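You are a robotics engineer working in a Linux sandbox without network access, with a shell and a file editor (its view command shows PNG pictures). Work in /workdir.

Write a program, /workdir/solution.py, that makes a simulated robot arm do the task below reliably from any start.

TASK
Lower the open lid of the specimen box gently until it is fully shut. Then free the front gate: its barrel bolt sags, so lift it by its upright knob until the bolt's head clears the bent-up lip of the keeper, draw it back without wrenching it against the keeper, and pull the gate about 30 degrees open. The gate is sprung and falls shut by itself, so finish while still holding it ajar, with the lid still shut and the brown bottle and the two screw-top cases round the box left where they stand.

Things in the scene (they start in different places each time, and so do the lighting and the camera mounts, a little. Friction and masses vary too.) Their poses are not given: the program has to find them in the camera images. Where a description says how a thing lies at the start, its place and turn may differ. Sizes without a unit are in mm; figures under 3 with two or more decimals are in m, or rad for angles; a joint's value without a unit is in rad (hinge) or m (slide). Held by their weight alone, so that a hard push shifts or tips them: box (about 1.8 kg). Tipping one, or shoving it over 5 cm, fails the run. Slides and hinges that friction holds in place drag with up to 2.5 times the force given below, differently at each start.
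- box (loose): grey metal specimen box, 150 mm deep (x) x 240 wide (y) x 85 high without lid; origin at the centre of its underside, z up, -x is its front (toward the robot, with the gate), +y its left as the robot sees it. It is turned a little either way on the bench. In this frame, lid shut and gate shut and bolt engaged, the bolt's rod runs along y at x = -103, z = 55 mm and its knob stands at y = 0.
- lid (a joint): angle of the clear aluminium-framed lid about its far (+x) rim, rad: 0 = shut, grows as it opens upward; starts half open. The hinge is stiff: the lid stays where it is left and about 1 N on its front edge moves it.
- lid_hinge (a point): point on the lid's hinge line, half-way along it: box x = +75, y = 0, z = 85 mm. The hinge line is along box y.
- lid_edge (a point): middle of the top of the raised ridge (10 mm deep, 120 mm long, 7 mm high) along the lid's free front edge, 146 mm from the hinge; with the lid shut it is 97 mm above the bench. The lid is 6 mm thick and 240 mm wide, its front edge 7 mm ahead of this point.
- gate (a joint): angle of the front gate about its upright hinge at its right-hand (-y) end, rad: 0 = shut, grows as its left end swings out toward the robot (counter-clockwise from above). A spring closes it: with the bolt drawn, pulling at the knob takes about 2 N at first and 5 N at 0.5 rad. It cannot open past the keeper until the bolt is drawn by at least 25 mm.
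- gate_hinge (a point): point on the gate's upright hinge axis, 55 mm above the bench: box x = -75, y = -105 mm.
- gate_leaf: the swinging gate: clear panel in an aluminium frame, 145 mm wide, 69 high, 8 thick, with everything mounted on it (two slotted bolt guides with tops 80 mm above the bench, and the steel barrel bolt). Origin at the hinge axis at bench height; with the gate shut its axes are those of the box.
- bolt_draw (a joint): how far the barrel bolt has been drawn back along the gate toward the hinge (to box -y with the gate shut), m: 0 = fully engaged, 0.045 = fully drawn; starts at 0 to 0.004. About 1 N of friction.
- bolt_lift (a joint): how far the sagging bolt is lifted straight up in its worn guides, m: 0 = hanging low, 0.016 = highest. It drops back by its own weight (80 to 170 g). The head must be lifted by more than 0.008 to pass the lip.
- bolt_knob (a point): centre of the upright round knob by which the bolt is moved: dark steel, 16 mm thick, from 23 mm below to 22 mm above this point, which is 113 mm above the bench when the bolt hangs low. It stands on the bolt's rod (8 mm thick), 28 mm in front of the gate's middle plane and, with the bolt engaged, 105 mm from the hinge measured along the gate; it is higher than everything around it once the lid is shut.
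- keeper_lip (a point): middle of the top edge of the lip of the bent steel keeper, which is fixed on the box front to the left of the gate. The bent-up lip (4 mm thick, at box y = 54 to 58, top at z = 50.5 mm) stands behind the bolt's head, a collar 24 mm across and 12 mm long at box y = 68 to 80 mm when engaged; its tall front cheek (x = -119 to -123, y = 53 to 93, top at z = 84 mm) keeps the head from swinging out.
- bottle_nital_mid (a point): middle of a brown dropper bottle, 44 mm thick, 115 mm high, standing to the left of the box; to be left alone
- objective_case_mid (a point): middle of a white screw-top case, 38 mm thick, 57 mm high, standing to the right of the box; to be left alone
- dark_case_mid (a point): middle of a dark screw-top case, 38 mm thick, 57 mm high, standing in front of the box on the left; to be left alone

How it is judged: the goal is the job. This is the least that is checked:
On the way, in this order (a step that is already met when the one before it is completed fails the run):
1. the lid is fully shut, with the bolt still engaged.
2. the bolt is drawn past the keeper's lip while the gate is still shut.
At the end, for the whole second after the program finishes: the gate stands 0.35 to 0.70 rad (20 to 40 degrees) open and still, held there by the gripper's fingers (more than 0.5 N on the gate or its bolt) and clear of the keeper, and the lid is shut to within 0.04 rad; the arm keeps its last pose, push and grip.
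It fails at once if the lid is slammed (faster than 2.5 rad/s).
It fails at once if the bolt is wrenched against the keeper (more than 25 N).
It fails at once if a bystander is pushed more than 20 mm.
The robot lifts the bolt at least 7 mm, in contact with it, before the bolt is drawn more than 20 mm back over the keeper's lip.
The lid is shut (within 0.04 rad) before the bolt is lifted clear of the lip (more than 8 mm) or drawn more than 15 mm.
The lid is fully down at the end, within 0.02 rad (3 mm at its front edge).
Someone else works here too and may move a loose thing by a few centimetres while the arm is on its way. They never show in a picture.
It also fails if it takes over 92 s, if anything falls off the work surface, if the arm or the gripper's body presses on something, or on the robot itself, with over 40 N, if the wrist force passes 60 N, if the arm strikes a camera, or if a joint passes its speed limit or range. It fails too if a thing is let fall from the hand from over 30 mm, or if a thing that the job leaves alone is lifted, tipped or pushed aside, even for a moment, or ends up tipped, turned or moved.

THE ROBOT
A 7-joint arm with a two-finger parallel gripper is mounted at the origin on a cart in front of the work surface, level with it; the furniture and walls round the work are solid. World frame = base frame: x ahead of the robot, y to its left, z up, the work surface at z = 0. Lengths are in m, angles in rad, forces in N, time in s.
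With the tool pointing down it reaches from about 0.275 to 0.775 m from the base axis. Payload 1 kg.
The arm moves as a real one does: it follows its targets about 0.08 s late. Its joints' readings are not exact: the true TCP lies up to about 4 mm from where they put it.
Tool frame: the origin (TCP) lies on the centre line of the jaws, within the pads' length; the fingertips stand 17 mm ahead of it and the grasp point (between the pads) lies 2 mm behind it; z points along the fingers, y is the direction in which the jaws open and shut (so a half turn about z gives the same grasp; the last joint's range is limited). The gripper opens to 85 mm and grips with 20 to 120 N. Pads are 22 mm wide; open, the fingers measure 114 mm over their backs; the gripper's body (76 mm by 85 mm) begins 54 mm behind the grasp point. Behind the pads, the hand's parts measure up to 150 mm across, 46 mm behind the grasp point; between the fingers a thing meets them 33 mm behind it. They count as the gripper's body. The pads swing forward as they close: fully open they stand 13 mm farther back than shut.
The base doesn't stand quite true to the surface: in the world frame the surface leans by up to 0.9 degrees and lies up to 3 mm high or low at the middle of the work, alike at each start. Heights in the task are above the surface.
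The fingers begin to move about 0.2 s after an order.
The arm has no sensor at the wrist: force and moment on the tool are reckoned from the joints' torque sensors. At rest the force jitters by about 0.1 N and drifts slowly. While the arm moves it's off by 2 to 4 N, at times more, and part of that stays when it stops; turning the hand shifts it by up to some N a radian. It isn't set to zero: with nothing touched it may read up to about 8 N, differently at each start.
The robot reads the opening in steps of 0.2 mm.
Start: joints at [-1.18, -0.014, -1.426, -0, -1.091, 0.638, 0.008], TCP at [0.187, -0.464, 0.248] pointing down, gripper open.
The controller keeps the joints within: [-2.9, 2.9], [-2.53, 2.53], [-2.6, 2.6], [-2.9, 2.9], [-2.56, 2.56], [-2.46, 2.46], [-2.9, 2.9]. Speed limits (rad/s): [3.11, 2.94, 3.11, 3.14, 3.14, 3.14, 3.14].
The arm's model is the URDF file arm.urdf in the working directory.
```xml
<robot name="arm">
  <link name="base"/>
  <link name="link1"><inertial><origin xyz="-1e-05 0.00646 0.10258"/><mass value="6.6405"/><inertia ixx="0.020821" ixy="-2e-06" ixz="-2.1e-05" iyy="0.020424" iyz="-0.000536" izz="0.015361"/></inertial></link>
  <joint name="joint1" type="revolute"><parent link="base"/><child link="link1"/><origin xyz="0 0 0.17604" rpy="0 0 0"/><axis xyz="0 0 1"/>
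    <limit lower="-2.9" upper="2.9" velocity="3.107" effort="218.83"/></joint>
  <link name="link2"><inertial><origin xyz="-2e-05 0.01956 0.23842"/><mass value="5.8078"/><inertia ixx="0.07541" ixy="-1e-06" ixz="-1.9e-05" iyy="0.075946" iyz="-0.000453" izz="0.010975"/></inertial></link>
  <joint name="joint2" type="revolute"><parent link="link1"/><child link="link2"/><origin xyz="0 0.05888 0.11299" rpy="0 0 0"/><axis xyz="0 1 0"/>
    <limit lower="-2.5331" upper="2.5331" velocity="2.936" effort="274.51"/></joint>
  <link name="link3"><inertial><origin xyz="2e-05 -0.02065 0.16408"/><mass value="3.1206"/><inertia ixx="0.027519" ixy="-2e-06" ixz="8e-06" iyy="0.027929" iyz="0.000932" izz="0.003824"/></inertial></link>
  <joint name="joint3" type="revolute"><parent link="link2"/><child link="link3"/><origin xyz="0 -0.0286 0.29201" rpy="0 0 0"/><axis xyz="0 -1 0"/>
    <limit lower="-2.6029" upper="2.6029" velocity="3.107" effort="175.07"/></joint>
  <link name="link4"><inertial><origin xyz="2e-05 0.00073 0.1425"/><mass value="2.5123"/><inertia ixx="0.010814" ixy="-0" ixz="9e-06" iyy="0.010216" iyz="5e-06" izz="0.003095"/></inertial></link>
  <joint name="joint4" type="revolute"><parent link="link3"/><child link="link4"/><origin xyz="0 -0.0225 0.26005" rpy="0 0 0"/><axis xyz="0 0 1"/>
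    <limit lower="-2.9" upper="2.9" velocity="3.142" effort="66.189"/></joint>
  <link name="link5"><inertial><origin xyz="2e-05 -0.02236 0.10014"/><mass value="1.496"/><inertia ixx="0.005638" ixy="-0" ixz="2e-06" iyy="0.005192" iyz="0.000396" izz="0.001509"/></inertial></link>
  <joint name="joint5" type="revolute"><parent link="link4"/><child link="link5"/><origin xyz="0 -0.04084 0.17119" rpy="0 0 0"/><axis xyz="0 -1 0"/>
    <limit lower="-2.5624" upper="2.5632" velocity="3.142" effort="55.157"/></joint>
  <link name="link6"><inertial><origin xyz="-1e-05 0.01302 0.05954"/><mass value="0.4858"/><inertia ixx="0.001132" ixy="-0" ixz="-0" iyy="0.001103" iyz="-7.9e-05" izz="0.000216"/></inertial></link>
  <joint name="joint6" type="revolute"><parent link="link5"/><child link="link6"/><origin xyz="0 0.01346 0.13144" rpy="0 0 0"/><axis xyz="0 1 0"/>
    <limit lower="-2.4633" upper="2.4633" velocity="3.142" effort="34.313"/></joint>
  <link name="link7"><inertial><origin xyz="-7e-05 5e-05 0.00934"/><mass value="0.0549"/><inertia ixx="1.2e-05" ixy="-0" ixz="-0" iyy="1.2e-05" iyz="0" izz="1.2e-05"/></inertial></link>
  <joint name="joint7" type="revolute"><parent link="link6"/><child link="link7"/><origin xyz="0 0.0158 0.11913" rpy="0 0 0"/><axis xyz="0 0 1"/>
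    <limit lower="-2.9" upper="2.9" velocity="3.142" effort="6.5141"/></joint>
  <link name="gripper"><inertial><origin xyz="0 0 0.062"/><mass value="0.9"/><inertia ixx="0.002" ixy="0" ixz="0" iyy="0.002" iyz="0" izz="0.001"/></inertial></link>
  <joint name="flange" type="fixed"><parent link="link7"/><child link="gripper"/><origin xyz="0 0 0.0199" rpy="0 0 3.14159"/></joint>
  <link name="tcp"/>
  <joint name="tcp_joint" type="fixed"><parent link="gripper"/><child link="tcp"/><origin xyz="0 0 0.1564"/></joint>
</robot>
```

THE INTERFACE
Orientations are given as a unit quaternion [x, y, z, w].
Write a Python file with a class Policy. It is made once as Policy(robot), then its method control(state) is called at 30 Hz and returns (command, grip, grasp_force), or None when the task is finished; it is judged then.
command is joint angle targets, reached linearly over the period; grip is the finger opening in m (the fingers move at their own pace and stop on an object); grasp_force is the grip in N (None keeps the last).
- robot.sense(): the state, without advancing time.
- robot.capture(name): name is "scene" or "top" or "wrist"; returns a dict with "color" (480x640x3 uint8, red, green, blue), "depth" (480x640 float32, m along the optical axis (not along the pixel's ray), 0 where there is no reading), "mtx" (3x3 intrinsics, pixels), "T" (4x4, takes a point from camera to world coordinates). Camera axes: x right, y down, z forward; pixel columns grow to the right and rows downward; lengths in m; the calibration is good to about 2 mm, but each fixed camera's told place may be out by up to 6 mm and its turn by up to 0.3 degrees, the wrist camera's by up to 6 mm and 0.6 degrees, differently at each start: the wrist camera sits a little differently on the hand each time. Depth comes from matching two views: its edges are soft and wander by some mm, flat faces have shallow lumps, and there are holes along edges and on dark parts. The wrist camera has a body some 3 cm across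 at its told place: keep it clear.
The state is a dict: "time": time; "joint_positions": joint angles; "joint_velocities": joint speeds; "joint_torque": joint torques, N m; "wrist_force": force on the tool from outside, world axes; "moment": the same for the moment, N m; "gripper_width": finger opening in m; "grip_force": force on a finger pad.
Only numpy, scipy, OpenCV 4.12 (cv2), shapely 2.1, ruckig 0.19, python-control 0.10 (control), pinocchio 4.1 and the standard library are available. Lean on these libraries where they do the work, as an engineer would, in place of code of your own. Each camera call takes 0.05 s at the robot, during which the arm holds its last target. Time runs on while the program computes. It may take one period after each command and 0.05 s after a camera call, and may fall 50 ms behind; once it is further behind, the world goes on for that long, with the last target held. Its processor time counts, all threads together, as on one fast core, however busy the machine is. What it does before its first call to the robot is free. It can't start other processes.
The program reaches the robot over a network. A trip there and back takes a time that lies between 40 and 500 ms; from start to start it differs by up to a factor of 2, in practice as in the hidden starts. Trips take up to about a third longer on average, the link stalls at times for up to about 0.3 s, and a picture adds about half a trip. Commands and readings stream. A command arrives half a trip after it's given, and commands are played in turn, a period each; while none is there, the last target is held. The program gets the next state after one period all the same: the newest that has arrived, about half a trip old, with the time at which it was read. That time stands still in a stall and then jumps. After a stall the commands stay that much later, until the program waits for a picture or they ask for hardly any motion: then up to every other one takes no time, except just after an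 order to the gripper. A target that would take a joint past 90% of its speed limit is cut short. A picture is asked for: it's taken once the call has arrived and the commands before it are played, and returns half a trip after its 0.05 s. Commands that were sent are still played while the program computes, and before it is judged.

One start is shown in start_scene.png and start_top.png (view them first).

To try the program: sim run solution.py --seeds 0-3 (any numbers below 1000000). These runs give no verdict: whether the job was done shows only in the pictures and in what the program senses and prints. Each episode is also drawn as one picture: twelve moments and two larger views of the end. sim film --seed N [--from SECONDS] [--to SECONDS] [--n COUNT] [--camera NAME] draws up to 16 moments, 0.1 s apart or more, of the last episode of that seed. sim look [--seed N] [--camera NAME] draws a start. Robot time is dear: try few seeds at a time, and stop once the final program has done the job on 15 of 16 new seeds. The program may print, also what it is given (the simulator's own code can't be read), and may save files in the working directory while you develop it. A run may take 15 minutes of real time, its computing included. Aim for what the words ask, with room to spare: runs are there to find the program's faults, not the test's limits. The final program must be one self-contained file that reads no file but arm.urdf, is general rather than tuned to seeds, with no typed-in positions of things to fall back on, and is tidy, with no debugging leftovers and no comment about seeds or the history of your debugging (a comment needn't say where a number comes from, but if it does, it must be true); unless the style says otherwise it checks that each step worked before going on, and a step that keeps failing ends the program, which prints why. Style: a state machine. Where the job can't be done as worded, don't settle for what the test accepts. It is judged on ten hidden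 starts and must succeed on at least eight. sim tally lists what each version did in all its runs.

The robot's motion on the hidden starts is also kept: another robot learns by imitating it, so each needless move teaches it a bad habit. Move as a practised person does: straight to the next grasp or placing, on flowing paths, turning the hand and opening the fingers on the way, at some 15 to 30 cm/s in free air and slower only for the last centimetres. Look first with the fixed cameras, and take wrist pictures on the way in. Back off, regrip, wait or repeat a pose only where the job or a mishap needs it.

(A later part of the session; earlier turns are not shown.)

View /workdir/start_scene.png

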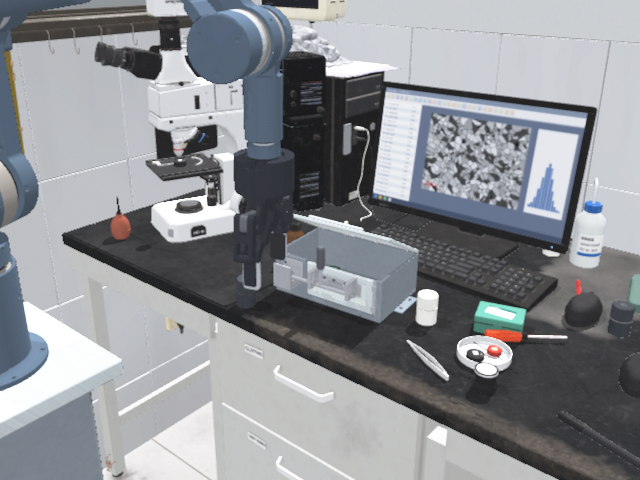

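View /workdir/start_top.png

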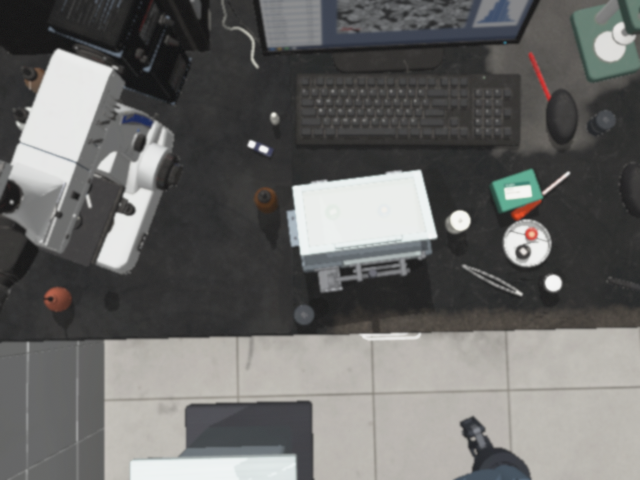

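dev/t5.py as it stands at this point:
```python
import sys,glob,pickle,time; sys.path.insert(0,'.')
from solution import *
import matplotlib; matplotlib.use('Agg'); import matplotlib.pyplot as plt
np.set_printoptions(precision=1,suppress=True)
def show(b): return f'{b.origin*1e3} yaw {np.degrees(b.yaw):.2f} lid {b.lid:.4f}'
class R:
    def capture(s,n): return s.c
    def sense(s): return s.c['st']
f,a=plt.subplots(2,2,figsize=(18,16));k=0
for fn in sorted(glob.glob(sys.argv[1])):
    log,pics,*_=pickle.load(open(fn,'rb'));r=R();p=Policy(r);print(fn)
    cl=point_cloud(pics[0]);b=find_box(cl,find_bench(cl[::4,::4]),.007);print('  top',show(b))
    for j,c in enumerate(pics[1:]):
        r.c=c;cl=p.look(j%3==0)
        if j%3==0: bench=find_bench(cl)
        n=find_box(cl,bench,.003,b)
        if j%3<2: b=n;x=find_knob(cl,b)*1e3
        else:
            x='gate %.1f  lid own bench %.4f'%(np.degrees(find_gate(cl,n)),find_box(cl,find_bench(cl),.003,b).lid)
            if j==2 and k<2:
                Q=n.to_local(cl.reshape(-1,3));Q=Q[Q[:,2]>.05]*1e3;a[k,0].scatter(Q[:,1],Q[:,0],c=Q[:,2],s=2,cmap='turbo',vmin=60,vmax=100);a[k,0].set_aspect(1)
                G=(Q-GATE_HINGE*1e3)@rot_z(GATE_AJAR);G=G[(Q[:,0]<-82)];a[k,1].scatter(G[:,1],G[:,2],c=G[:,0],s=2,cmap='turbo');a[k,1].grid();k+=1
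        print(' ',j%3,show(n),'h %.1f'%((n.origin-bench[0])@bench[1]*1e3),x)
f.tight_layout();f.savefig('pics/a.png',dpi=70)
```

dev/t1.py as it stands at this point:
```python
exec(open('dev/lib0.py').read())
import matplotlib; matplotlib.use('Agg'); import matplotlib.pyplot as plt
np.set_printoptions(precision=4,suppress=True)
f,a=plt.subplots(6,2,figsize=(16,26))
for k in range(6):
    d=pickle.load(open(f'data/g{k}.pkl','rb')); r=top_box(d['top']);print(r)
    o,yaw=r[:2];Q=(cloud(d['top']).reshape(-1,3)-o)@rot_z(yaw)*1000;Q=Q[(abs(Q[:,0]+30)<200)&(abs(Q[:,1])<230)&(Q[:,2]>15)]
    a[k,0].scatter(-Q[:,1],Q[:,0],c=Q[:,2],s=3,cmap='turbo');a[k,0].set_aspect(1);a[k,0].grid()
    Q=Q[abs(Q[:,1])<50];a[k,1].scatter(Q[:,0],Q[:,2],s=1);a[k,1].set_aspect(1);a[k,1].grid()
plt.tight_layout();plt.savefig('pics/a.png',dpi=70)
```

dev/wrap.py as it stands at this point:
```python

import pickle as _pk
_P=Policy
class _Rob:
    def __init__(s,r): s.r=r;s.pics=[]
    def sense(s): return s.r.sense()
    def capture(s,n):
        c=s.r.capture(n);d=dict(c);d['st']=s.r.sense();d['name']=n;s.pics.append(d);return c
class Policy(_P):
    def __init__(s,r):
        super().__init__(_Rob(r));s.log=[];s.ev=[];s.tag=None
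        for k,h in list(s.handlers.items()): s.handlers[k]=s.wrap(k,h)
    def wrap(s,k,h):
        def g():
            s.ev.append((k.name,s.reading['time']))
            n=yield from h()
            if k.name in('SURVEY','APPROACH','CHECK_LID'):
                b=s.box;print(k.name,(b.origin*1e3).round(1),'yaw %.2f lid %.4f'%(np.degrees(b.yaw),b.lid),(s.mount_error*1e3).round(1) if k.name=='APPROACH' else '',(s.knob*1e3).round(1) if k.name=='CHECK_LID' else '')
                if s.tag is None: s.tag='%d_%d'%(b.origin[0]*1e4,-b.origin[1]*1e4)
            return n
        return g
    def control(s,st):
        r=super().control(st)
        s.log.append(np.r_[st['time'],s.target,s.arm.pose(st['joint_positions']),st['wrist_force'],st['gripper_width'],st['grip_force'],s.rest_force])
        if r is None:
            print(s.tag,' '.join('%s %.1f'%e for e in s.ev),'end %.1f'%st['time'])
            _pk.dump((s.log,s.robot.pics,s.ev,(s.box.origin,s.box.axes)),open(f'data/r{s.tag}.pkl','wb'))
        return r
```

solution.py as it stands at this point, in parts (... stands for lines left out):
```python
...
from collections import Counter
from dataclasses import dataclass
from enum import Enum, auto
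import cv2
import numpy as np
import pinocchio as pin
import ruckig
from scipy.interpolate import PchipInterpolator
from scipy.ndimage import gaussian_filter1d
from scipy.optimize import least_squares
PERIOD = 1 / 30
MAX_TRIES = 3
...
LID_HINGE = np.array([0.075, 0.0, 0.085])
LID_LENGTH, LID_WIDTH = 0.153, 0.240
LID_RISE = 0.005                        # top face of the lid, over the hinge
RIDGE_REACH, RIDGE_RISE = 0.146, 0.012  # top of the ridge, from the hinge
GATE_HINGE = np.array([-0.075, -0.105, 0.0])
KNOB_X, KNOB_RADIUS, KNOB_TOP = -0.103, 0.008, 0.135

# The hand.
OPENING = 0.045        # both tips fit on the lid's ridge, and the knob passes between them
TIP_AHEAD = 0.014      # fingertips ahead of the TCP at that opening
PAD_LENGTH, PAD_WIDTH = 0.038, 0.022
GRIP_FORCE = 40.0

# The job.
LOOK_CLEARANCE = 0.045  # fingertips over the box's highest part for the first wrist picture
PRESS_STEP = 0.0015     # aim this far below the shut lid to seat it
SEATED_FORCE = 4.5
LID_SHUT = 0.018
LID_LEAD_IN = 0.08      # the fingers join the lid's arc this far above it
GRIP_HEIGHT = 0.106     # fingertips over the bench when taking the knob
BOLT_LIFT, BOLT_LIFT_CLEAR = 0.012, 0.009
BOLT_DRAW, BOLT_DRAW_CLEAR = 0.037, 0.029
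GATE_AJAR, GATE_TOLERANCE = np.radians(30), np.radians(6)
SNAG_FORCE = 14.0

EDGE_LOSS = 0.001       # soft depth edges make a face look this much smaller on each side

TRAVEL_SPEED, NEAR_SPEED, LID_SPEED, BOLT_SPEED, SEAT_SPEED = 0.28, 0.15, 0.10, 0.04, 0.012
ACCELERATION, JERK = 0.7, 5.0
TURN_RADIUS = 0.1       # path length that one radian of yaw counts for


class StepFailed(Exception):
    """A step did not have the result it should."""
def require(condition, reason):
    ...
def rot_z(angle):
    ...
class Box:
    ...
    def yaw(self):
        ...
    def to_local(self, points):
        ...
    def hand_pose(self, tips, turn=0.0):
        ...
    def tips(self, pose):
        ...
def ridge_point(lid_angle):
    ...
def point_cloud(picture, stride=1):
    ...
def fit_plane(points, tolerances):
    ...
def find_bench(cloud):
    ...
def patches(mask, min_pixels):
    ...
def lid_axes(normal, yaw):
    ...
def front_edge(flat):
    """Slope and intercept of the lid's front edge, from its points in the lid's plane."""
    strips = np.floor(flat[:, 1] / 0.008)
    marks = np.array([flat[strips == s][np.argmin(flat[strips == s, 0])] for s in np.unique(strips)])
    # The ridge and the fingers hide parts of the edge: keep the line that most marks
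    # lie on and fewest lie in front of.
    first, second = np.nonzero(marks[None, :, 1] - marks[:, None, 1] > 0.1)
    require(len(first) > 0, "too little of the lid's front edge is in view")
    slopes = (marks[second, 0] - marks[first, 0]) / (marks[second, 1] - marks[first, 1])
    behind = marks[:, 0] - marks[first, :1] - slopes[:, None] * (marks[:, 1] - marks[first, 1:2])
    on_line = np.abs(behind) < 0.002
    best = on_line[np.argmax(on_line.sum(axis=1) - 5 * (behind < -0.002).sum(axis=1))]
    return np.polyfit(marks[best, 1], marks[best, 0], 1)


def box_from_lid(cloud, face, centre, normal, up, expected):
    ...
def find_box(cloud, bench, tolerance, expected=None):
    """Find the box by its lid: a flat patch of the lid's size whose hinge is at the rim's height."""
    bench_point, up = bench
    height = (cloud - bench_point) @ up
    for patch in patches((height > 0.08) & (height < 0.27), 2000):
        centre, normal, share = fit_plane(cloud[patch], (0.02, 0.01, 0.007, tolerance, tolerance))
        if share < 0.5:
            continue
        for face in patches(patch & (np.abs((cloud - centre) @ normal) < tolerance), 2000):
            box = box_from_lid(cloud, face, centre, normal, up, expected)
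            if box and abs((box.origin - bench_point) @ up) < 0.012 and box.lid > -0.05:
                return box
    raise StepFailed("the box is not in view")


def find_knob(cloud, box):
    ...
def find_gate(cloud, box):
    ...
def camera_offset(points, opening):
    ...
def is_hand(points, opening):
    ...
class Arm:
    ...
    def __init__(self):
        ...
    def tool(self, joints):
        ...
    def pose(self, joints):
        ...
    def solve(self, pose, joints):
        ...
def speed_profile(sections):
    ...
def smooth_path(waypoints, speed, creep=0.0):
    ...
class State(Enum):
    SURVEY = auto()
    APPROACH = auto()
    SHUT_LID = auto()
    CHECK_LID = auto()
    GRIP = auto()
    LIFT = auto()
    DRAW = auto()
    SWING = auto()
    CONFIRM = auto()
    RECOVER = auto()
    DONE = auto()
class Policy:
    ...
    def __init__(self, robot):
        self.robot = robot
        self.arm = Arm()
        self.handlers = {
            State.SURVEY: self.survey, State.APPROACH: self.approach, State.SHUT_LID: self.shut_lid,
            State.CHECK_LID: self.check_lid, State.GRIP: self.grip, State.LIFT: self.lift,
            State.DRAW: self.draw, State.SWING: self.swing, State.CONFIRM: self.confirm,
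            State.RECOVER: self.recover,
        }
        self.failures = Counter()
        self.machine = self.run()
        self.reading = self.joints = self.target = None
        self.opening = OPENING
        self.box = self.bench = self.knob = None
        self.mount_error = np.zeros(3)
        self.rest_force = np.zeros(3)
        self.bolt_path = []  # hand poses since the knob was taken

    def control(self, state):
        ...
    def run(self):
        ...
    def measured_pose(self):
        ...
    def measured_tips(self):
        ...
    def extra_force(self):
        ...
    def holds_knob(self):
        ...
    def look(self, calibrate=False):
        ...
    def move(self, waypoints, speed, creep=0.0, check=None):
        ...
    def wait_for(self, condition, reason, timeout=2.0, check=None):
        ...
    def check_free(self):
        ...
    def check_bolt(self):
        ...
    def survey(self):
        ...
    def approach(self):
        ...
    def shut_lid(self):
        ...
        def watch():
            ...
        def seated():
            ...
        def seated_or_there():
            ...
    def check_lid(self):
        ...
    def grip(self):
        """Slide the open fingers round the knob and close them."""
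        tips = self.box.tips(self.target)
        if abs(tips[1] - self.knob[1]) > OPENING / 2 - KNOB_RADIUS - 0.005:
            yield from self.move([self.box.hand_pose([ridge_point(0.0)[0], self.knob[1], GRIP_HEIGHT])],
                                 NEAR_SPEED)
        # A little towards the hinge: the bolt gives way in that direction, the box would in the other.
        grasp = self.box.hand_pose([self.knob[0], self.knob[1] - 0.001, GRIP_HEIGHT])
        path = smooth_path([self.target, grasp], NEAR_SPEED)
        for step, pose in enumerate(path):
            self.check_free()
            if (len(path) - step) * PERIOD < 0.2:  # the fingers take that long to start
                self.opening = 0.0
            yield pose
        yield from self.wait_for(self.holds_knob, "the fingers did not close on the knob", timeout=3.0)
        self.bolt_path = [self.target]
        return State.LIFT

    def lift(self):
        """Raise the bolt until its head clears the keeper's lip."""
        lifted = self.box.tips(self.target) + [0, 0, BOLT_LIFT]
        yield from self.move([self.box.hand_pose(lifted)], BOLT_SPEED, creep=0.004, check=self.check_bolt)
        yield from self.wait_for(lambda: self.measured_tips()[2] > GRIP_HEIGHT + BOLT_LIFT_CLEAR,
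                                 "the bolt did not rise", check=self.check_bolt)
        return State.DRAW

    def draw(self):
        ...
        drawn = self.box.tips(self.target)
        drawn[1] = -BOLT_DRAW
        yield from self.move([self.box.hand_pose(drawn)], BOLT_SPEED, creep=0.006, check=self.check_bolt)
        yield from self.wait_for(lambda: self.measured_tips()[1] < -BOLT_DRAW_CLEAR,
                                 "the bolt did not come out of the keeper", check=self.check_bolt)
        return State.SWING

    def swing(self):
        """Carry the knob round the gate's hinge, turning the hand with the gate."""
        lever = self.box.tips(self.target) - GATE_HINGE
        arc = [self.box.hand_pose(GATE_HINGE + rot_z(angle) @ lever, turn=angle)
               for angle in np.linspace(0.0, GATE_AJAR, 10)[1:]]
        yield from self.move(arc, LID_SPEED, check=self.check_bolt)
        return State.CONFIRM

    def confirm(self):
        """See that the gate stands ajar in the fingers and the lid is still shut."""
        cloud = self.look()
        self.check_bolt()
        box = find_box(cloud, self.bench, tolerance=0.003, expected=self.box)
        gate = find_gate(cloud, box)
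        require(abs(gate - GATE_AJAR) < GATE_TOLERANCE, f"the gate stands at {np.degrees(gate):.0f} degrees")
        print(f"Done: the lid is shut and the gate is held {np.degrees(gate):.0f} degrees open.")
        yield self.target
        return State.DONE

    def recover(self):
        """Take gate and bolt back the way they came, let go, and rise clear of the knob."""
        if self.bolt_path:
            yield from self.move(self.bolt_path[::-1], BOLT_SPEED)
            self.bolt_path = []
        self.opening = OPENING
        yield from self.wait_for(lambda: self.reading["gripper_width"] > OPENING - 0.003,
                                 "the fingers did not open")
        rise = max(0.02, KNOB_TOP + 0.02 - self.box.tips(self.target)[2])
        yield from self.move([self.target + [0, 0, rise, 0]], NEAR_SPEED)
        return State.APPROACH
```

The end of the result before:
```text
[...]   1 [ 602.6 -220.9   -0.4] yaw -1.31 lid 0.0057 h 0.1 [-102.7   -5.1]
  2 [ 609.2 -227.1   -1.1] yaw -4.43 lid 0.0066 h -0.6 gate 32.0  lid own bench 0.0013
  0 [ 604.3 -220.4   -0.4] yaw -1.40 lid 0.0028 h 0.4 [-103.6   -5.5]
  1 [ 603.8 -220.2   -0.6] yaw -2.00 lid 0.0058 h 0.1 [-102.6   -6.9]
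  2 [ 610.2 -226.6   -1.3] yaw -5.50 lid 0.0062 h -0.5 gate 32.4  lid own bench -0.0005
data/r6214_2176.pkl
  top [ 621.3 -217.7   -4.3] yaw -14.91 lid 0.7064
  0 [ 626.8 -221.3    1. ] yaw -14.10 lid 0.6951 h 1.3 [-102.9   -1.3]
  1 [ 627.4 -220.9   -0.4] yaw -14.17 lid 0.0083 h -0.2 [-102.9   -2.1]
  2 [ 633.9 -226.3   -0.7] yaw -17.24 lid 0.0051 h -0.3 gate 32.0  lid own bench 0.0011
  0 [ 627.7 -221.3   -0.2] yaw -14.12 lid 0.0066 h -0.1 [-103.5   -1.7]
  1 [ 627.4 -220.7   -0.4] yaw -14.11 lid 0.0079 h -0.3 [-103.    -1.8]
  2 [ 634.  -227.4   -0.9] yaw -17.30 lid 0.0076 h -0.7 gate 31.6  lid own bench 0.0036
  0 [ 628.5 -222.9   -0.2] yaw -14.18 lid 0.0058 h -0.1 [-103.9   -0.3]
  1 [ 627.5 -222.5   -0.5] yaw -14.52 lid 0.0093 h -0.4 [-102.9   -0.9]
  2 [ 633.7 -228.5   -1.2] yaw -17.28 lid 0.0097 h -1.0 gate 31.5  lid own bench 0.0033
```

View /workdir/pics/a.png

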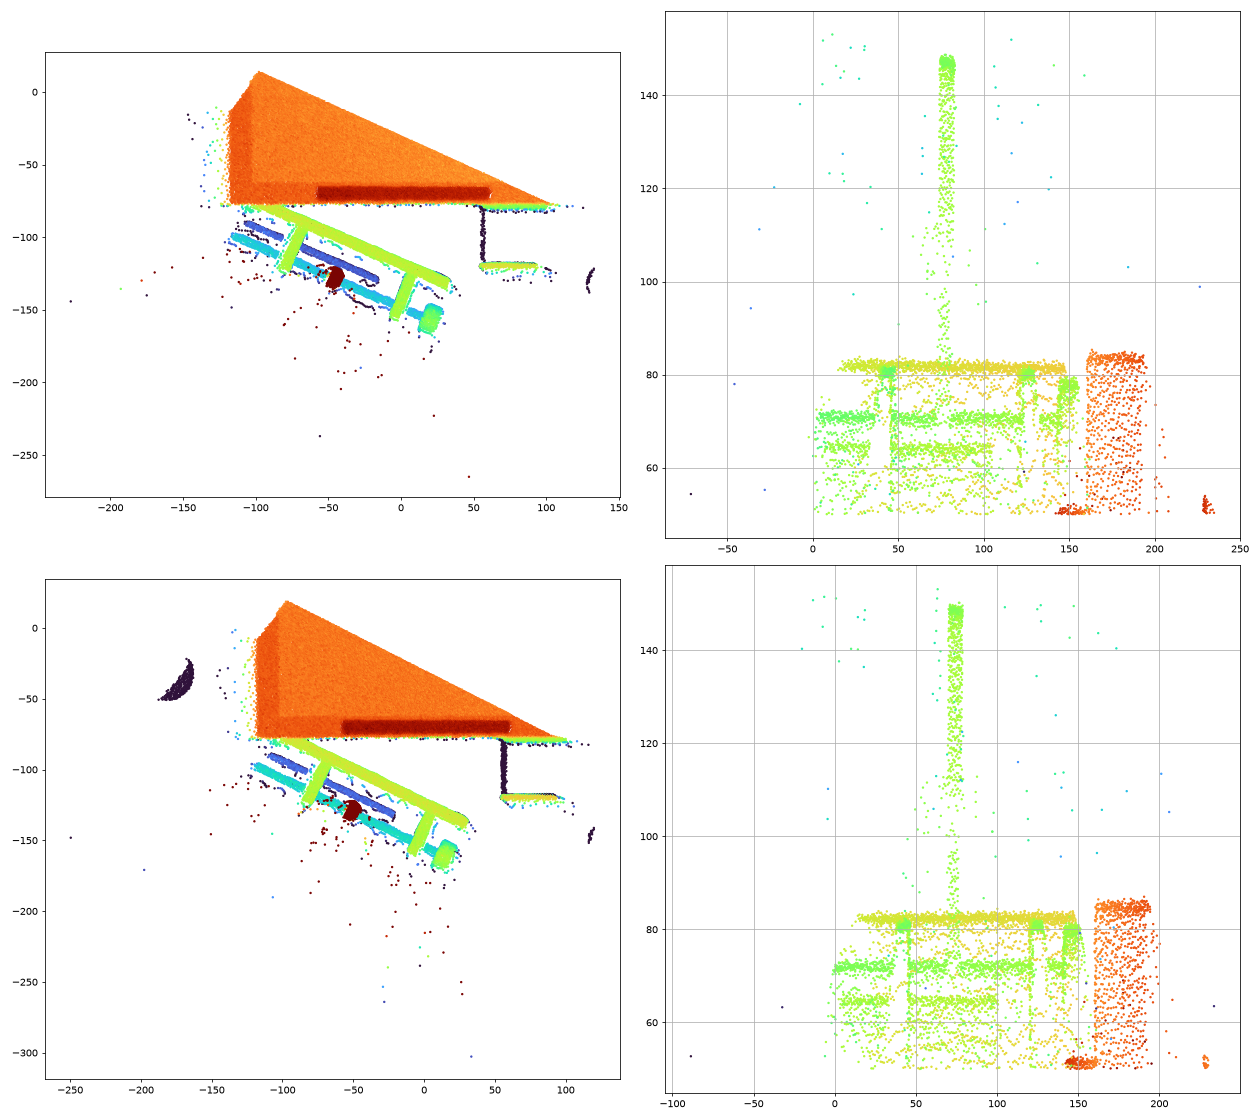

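```bash
cd /workdir; cat > dev/t6.py <<'E'
import sys,glob,pickle,time; sys.path.insert(0,'.')
from solution import *
np.set_printoptions(precision=2,suppress=True,linewidth=200)
A=Arm();g=pickle.load(open('data/g0.pkl','rb'));X=np.linalg.inv(A.tool(g['st']['joint_positions']).homogeneous)@g['wrist']['T']
for fn in sorted(glob.glob('data/r*')):
    log,pics,*_=pickle.load(open(fn,'rb'));L=np.array(log);print(fn)
    for j,c in enumerate(pics[1:7]):
        T=c['T']@np.linalg.inv(X);p=np.r_[T[:3,3],np.arctan2(T[1,0],T[0,0])];s=A.pose(c['st']['joint_positions'])
        tg=L[L[:,0]<c['st']['time']-.1][-1,1:5];u=np.array([1e3,1e3,1e3,57.3])
        print(j%3,'T-target',(p-tg)*u,'state-target',(s-tg)*u,'qd',c['st']['joint_velocities'])
E
python dev/t6.py
```

```text
data/r5663_1337.pkl
0 T-target [-0.91  0.29  0.18 -0.04] state-target [-0.57  0.21  0.21  0.  ] qd [0.   0.01 0.01 0.   0.   0.   0.  ]
1 T-target [ 1.29 -0.27 -2.79 -0.02] state-target [-0.04 -0.11 -1.24 -0.02] qd [ 0.   -0.   -0.   -0.   -0.01  0.    0.  ]
2 T-target [ 3.78 -0.93  0.6  -0.2 ] state-target [1.   0.09 0.1  0.07] qd [-0.   -0.01 -0.01  0.   -0.01 -0.   -0.  ]
0 T-target [ 0.22 -1.13  1.71 -0.07] state-target [ 0.64 -0.41  1.54 -0.02] qd [ 0.  0. -0. -0.  0.  0.  0.]
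1 T-target [ 0.1  -0.35 -1.48 -0.07] state-target [-0.42 -0.22 -1.37 -0.03] qd [-0. -0.  0. -0. -0.  0. -0.]
2 T-target [ 3.54 -0.67  0.5  -0.07] state-target [1.44 0.22 0.08 0.05] qd [ 0.   -0.01 -0.01 -0.   -0.01 -0.   -0.  ]
data/r5777_1847.pkl
0 T-target [-1.15  0.14  0.29 -0.09] state-target [-0.6   0.22  0.1  -0.  ] qd [ 0.  0.  0.  0.  0.  0. -0.]
1 T-target [ 0.93 -0.29 -2.5  -0.01] state-target [-0.05 -0.   -1.26 -0.01] qd [-0.    0.    0.   -0.   -0.01 -0.   -0.  ]
2 T-target [ 4.24 -1.5   0.58 -0.22] state-target [ 1.94 -0.47  0.15  0.04] qd [-0.   -0.02 -0.02  0.   -0.01 -0.   -0.  ]
0 T-target [-0.07 -1.37  1.62 -0.13] state-target [ 0.58 -0.36  1.45 -0.02] qd [ 0.  0. -0.  0.  0. -0. -0.]
1 T-target [-0.29 -0.15 -1.92 -0.01] state-target [-0.74 -0.01 -1.32 -0.  ] qd [-0.   -0.01  0.   -0.   -0.    0.    0.  ]
2 T-target [ 4.35 -1.43  0.58 -0.47] state-target [ 1.57 -0.37  0.11  0.04] qd [ 0.   -0.02 -0.02 -0.   -0.01  0.   -0.  ]
data/r6018_2197.pkl
0 T-target [-0.83  0.89  0.54 -0.02] state-target [-0.39  0.71  0.4   0.05] qd [ 0.    0.01  0.01  0.    0.    0.   -0.  ]
1 T-target [ 1.2  -0.37 -3.04 -0.02] state-target [-0.29 -0.1  -1.32 -0.03] qd [-0. -0. -0.  0. -0.  0. -0.]
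2 T-target [ 2.8  -1.1  -0.17 -0.24] state-target [ 1.6  -0.49  0.13  0.03] qd [-0.   -0.02 -0.01 -0.   -0.01 -0.   -0.  ]
0 T-target [-0.26 -0.51  0.45 -0.04] state-target [ 0.01 -0.26  0.53 -0.03] qd [ 0.  0.  0. -0.  0.  0.  0.]
1 T-target [ 1.3   1.76 -3.57  0.11] state-target [-0.56  0.61 -1.72  0.01] qd [-0. -0. -0.  0. -0.  0. -0.]
2 T-target [ 2.82 -1.12 -0.17 -0.24] state-target [ 1.04 -0.19  0.19  0.04] qd [-0.   -0.01 -0.01 -0.   -0.01 -0.   -0.  ]
data/r6214_2176.pkl
0 T-target [-1.17  0.15  0.39 -0.07] state-target [-0.27 -0.17  0.14 -0.03] qd [-0.  0.  0.  0.  0. -0. -0.]
1 T-target [-0.66  0.19 -2.21 -0.01] state-target [-0.84  0.26 -1.44 -0.01] qd [ 0.   -0.01 -0.    0.   -0.   -0.    0.  ]
2 T-target [ 3.21 -1.1  -0.07 -0.21] state-target [ 2.18 -0.69  0.11  0.04] qd [ 0.   -0.02 -0.02 -0.   -0.01 -0.   -0.  ]
0 T-target [ 0.29 -1.7   1.88 -0.14] state-target [ 0.66 -0.71  1.69 -0.05] qd [ 0. -0.  0. -0.  0. -0.  0.]
1 T-target [ 0.56  0.7  -3.75  0.1 ] state-target [-0.45  1.05 -2.01  0.1 ] qd [-0.  0. -0.  0. -0. -0. -0.]
2 T-target [ 3.06 -1.08 -0.04 -0.2 ] state-target [ 1.39 -0.46  0.19  0.05] qd [-0.   -0.01 -0.01  0.   -0.01  0.    0.  ]
```

```bash
cd /workdir; cat > dev/t7.py <<'E'
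import sys,glob,pickle,time; sys.path.insert(0,'.')
from solution import *
import matplotlib; matplotlib.use('Agg'); import matplotlib.pyplot as plt
class R:
    def capture(s,n): return s.c
    def sense(s): return s.c['st']
f,a=plt.subplots(4,3,figsize=(24,22))
for k,fn in enumerate(sorted(glob.glob(sys.argv[1]))[:4]):
    log,pics,*_=pickle.load(open(fn,'rb'));r=R();p=Policy(r);b=None
    for j,c in enumerate(pics[1:4]):
        r.c=c;cl=p.look(j==0)
        if j==0: bench=find_bench(cl)
        n=find_box(cl,bench,.003,b)
        if j<2:b=n
        Q=b.to_local(cl.reshape(-1,3));Q=Q[(Q[:,2]>.05)&(abs(Q[:,1])<.2)&(Q[:,0]>-.2)]*1e3;a[k,j].scatter(Q[:,1],Q[:,0],c=Q[:,2],s=2,cmap='turbo',vmin=60,vmax=100);a[k,j].set_aspect(1);a[k,j].grid();a[k,j].set_title('%s %.1f'%(fn,np.degrees(n.yaw-b.yaw)))
f.tight_layout();f.savefig('pics/a.png',dpi=75)
E
python dev/t7.py 'data/r*'
```

View /workdir/pics/a.png

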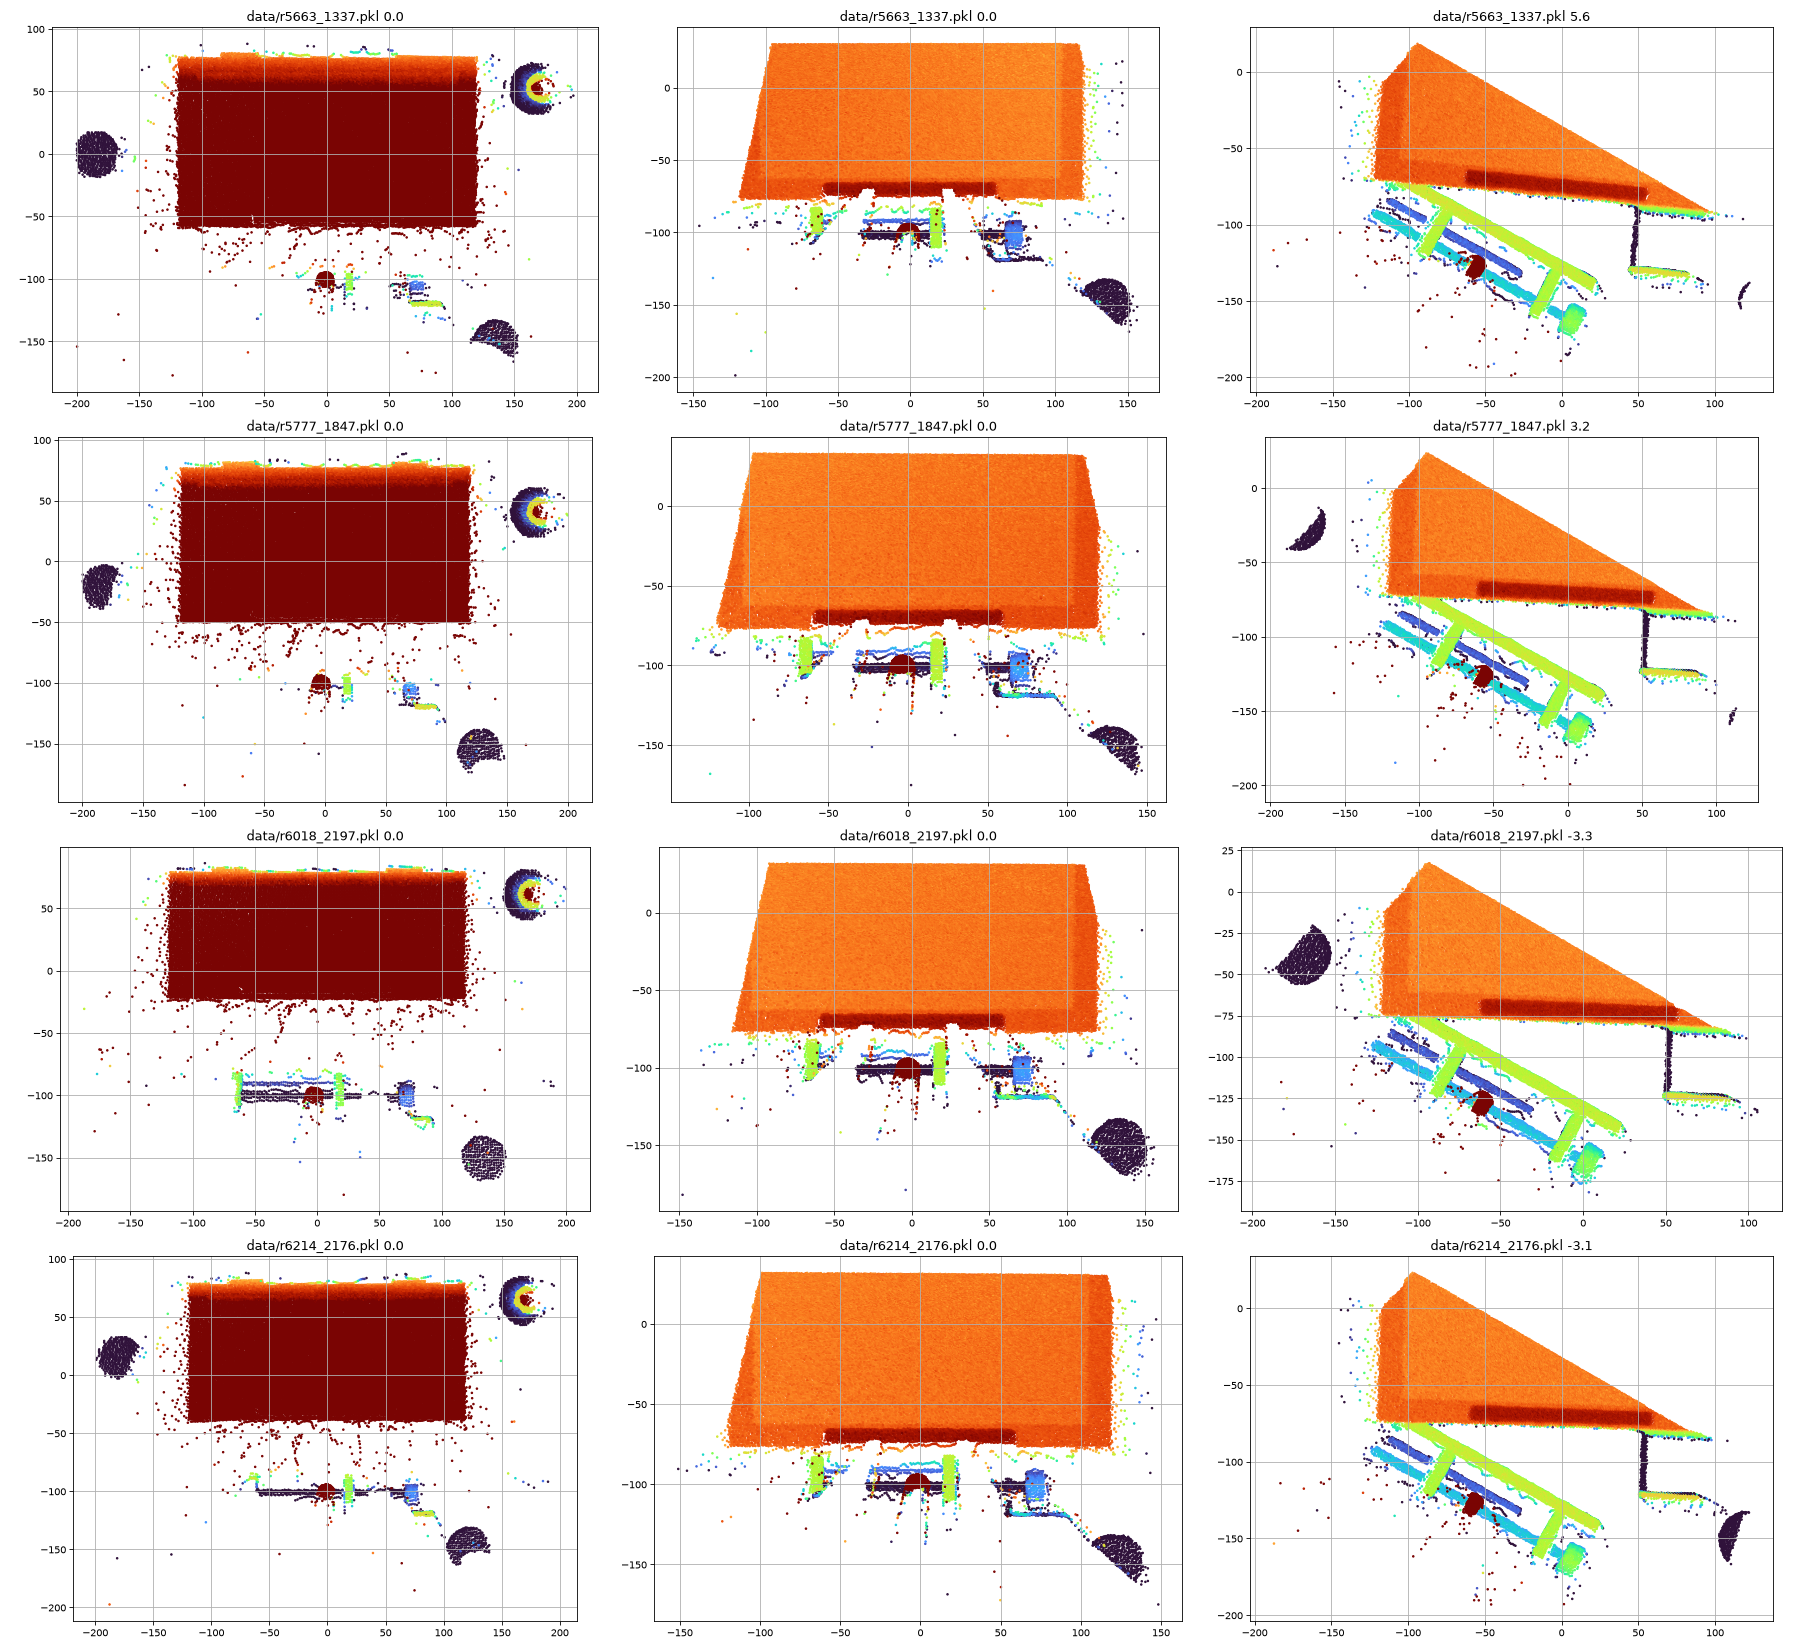

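```bash
cd /workdir; python - <<'E'
s=open('solution.py').read()
def rep(a,b):
    global s
    assert s.count(a)==1,a
    s=s.replace(a,b)
rep("GRIP_FORCE = 40.0","GRIP_FORCE = 20.0      # light, so that the knob turns in the pads before it levers the box round")
rep('''        for face in patches(patch & (np.abs((cloud - centre) @ normal) < tolerance), 2000):
''','''        over = (cloud - centre) @ normal
        for face in patches(patch & (over > -tolerance) & (over < RIDGE_RISE - LID_RISE + tolerance), 2000):
''')
rep("# The ridge and the fingers hide parts of the edge: keep the line that most marks\n    # lie on and fewest lie in front of.","# The fingers hide parts of the edge: keep the line that most marks lie on and\n    # fewest lie in front of.")
a=s.index('    def swing');b=s.index('    def recover')
s=s[:a]+'''    def swing(self):
        """Carry the knob round the gate's hinge, turning the hand with the gate."""
        lever = self.box.tips(self.target) - GATE_HINGE
        turned = self.target[3] - self.box.yaw
        arc = [self.box.hand_pose(GATE_HINGE + rot_z(angle) @ lever, turn=turned + angle)
               for angle in np.linspace(0.0, GATE_AJAR - self.gate, 10)[1:]]
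        yield from self.move(arc, GATE_SPEED, creep=0.002, check=self.check_bolt)
        return State.CONFIRM

    def confirm(self):
        """See that the lid is still shut and the gate stands ajar in the fingers; trim its angle."""
        yield self.target
        cloud = self.look()
        self.check_bolt()
        self.box = find_box(cloud, find_bench(cloud), tolerance=0.003, expected=self.box)
        require(self.box.lid < LID_SHUT, f"the lid stands {self.box.lid:.3f} rad open again")
        self.gate = find_gate(cloud, self.box)
        if abs(self.gate - GATE_AJAR) > GATE_TOLERANCE:
            self.trims += 1
            require(self.trims < MAX_TRIES, f"the gate stays at {np.degrees(self.gate):.0f} degrees")
            return State.SWING
        print(f"Done: the lid is shut and the gate is held {np.degrees(self.gate):.0f} degrees open.")
        return State.DONE

'''+s[b:]
rep("np.radians(30), np.radians(6)","np.radians(30), np.radians(5)")
rep("TRAVEL_SPEED, NEAR_SPEED, LID_SPEED, BOLT_SPEED, SEAT_SPEED = 0.28, 0.15, 0.10, 0.04, 0.012","TRAVEL_SPEED, NEAR_SPEED = 0.28, 0.15\nLID_SPEED, BOLT_SPEED, GATE_SPEED, SEAT_SPEED = 0.10, 0.04, 0.05, 0.012")
rep("        self.bolt_path = [self.target]\n","        self.bolt_path, self.gate, self.trims = [self.target], 0.0, 0\n")
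rep("        self.bolt_path = []  # hand","        self.gate, self.trims = 0.0, 0\n        self.bolt_path = []  # hand")
rep('''        lifted = self.box.tips(self.target) + [0, 0, BOLT_LIFT]
''','''        hanging = self.measured_tips()[2]
        lifted = np.r_[self.box.tips(self.target)[:2], hanging + BOLT_LIFT]
''')
rep("> GRIP_HEIGHT + BOLT_LIFT_CLEAR","> hanging + BOLT_LIFT_CLEAR")
open('solution.py','w').write(s)
E
sed -i "s/if k.name in('SURVEY','APPROACH','CHECK_LID'):/if k.name in('SURVEY','APPROACH','CHECK_LID','CONFIRM'):/" dev/wrap.py
python dev/t5.py 'data/r*'
```

```text
data/r5663_1337.pkl
  top [ 565.7 -133.9   -4.4] yaw -2.86 lid 0.4771
  0 [ 566.  -138.1    2. ] yaw -2.70 lid 0.4694 h 1.6 [-103.3   -1.4]
  1 [ 566.2 -137.2    1.2] yaw -2.58 lid 0.0056 h 0.8 [-103.6   -1.8]
  2 [ 561.1 -135.3    1.7] yaw 3.05 lid -0.0005 h 1.3 gate 23.1  lid own bench 0.0020
  0 [ 567.8 -137.9    1.4] yaw -2.86 lid 0.0027 h 1.0 [-103.9   -1.5]
  1 [ 566.4 -137.     1.2] yaw -2.75 lid 0.0050 h 0.9 [-102.5   -1.8]
  2 [ 560.2 -133.5    1.4] yaw 4.64 lid 0.0027 h 1.0 gate 22.0  lid own bench 0.0055
  0 [ 568.4 -138.5    1.2] yaw -2.21 lid 0.0022 h 1.0 [-103.7    0.4]
  1 [ 567.7 -137.5    1. ] yaw -2.15 lid 0.0046 h 0.9 [-103.3   -0.3]
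  2 [ 561.7 -137.5    1.3] yaw 2.56 lid 0.0008 h 1.2 gate 23.9  lid own bench 0.0029
data/r5777_1847.pkl
  top [ 577.3 -184.8    1.2] yaw -12.58 lid 0.5762
  0 [ 573.  -187.6    0.9] yaw -12.50 lid 0.5717 h 1.0 [-102.8   -3.8]
  1 [ 573.6 -186.8   -0.3] yaw -12.42 lid 0.0085 h -0.2 [-102.8   -3.6]
  2 [ 573.4 -185.2   -0.7] yaw -9.27 lid 0.0071 h -0.7 gate 25.7  lid own bench 0.0018
  0 [ 573.4 -187.8    0.1] yaw -12.17 lid 0.0055 h 0.2 [-102.9   -2.2]
  1 [ 573.3 -187.7   -0.4] yaw -12.45 lid 0.0090 h -0.2 [-102.6   -2.8]
  2 [ 572.9 -185.9   -1. ] yaw -8.86 lid 0.0087 h -0.9 gate 25.2  lid own bench 0.0032
  0 [ 572.6 -190.2    0. ] yaw -11.84 lid 0.0052 h 0.2 [-103.2   -0.3]
  1 [ 572.3 -189.9   -0.4] yaw -11.70 lid 0.0082 h -0.2 [-102.6   -0.2]
  2 [ 572.4 -189.2   -1.3] yaw -9.31 lid 0.0100 h -1.1 gate 26.5  lid own bench 0.0031
data/r6018_2197.pkl
  top [ 601.2 -219.8    7.4] yaw 0.32 lid 0.8475
  0 [ 601.  -222.4    1.4] yaw -1.08 lid 0.8456 h 2.0 [-102.6   -3. ]
  1 [ 601.6 -222.    -0.4] yaw -1.15 lid 0.0058 h 0.2 [-102.8   -3.1]
  2 [ 600.1 -222.9   -0.9] yaw 1.11 lid 0.0052 h -0.3 gate 26.7  lid own bench 0.0010
  0 [ 603.4 -221.2   -0.2] yaw -1.18 lid 0.0038 h 0.2 [-103.7   -4.5]
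  1 [ 602.6 -220.8   -0.4] yaw -1.14 lid 0.0057 h 0.1 [-102.7   -4.9]
  2 [ 601.1 -222.    -1. ] yaw 0.81 lid 0.0064 h -0.5 gate 26.8  lid own bench 0.0008
  0 [ 604.  -220.4   -0.4] yaw -1.54 lid 0.0028 h 0.4 [-103.2   -5.7]
  1 [ 603.7 -220.3   -0.6] yaw -2.05 lid 0.0058 h 0.1 [-102.5   -6.9]
  2 [ 602.2 -221.4   -1.2] yaw -0.03 lid 0.0060 h -0.4 gate 27.1  lid own bench -0.0011
data/r6214_2176.pkl
  top [ 621.1 -217.7   -4.2] yaw -15.09 lid 0.7064
  0 [ 626.8 -221.3    1. ] yaw -14.09 lid 0.6951 h 1.3 [-102.9   -1.3]
  1 [ 627.3 -220.9   -0.4] yaw -14.16 lid 0.0083 h -0.2 [-102.8   -2.1]
  2 [ 627.5 -220.1   -0.5] yaw -12.27 lid 0.0048 h -0.2 gate 27.0  lid own bench 0.0007
  0 [ 627.6 -221.3   -0.2] yaw -14.23 lid 0.0066 h -0.1 [-103.4   -1.9]
  1 [ 627.3 -220.6   -0.4] yaw -14.05 lid 0.0079 h -0.3 [-102.9   -1.7]
  2 [ 627.5 -220.3   -0.7] yaw -11.80 lid 0.0073 h -0.7 gate 26.5  lid own bench 0.0032
  0 [ 628.2 -222.8   -0.2] yaw -14.32 lid 0.0058 h -0.1 [-103.6   -0.6]
  1 [ 627.5 -222.5   -0.5] yaw -14.57 lid 0.0093 h -0.4 [-102.9   -0.9]
  2 [ 627.5 -222.3   -1. ] yaw -12.30 lid 0.0095 h -0.9 gate 26.8  lid own bench 0.0030
```

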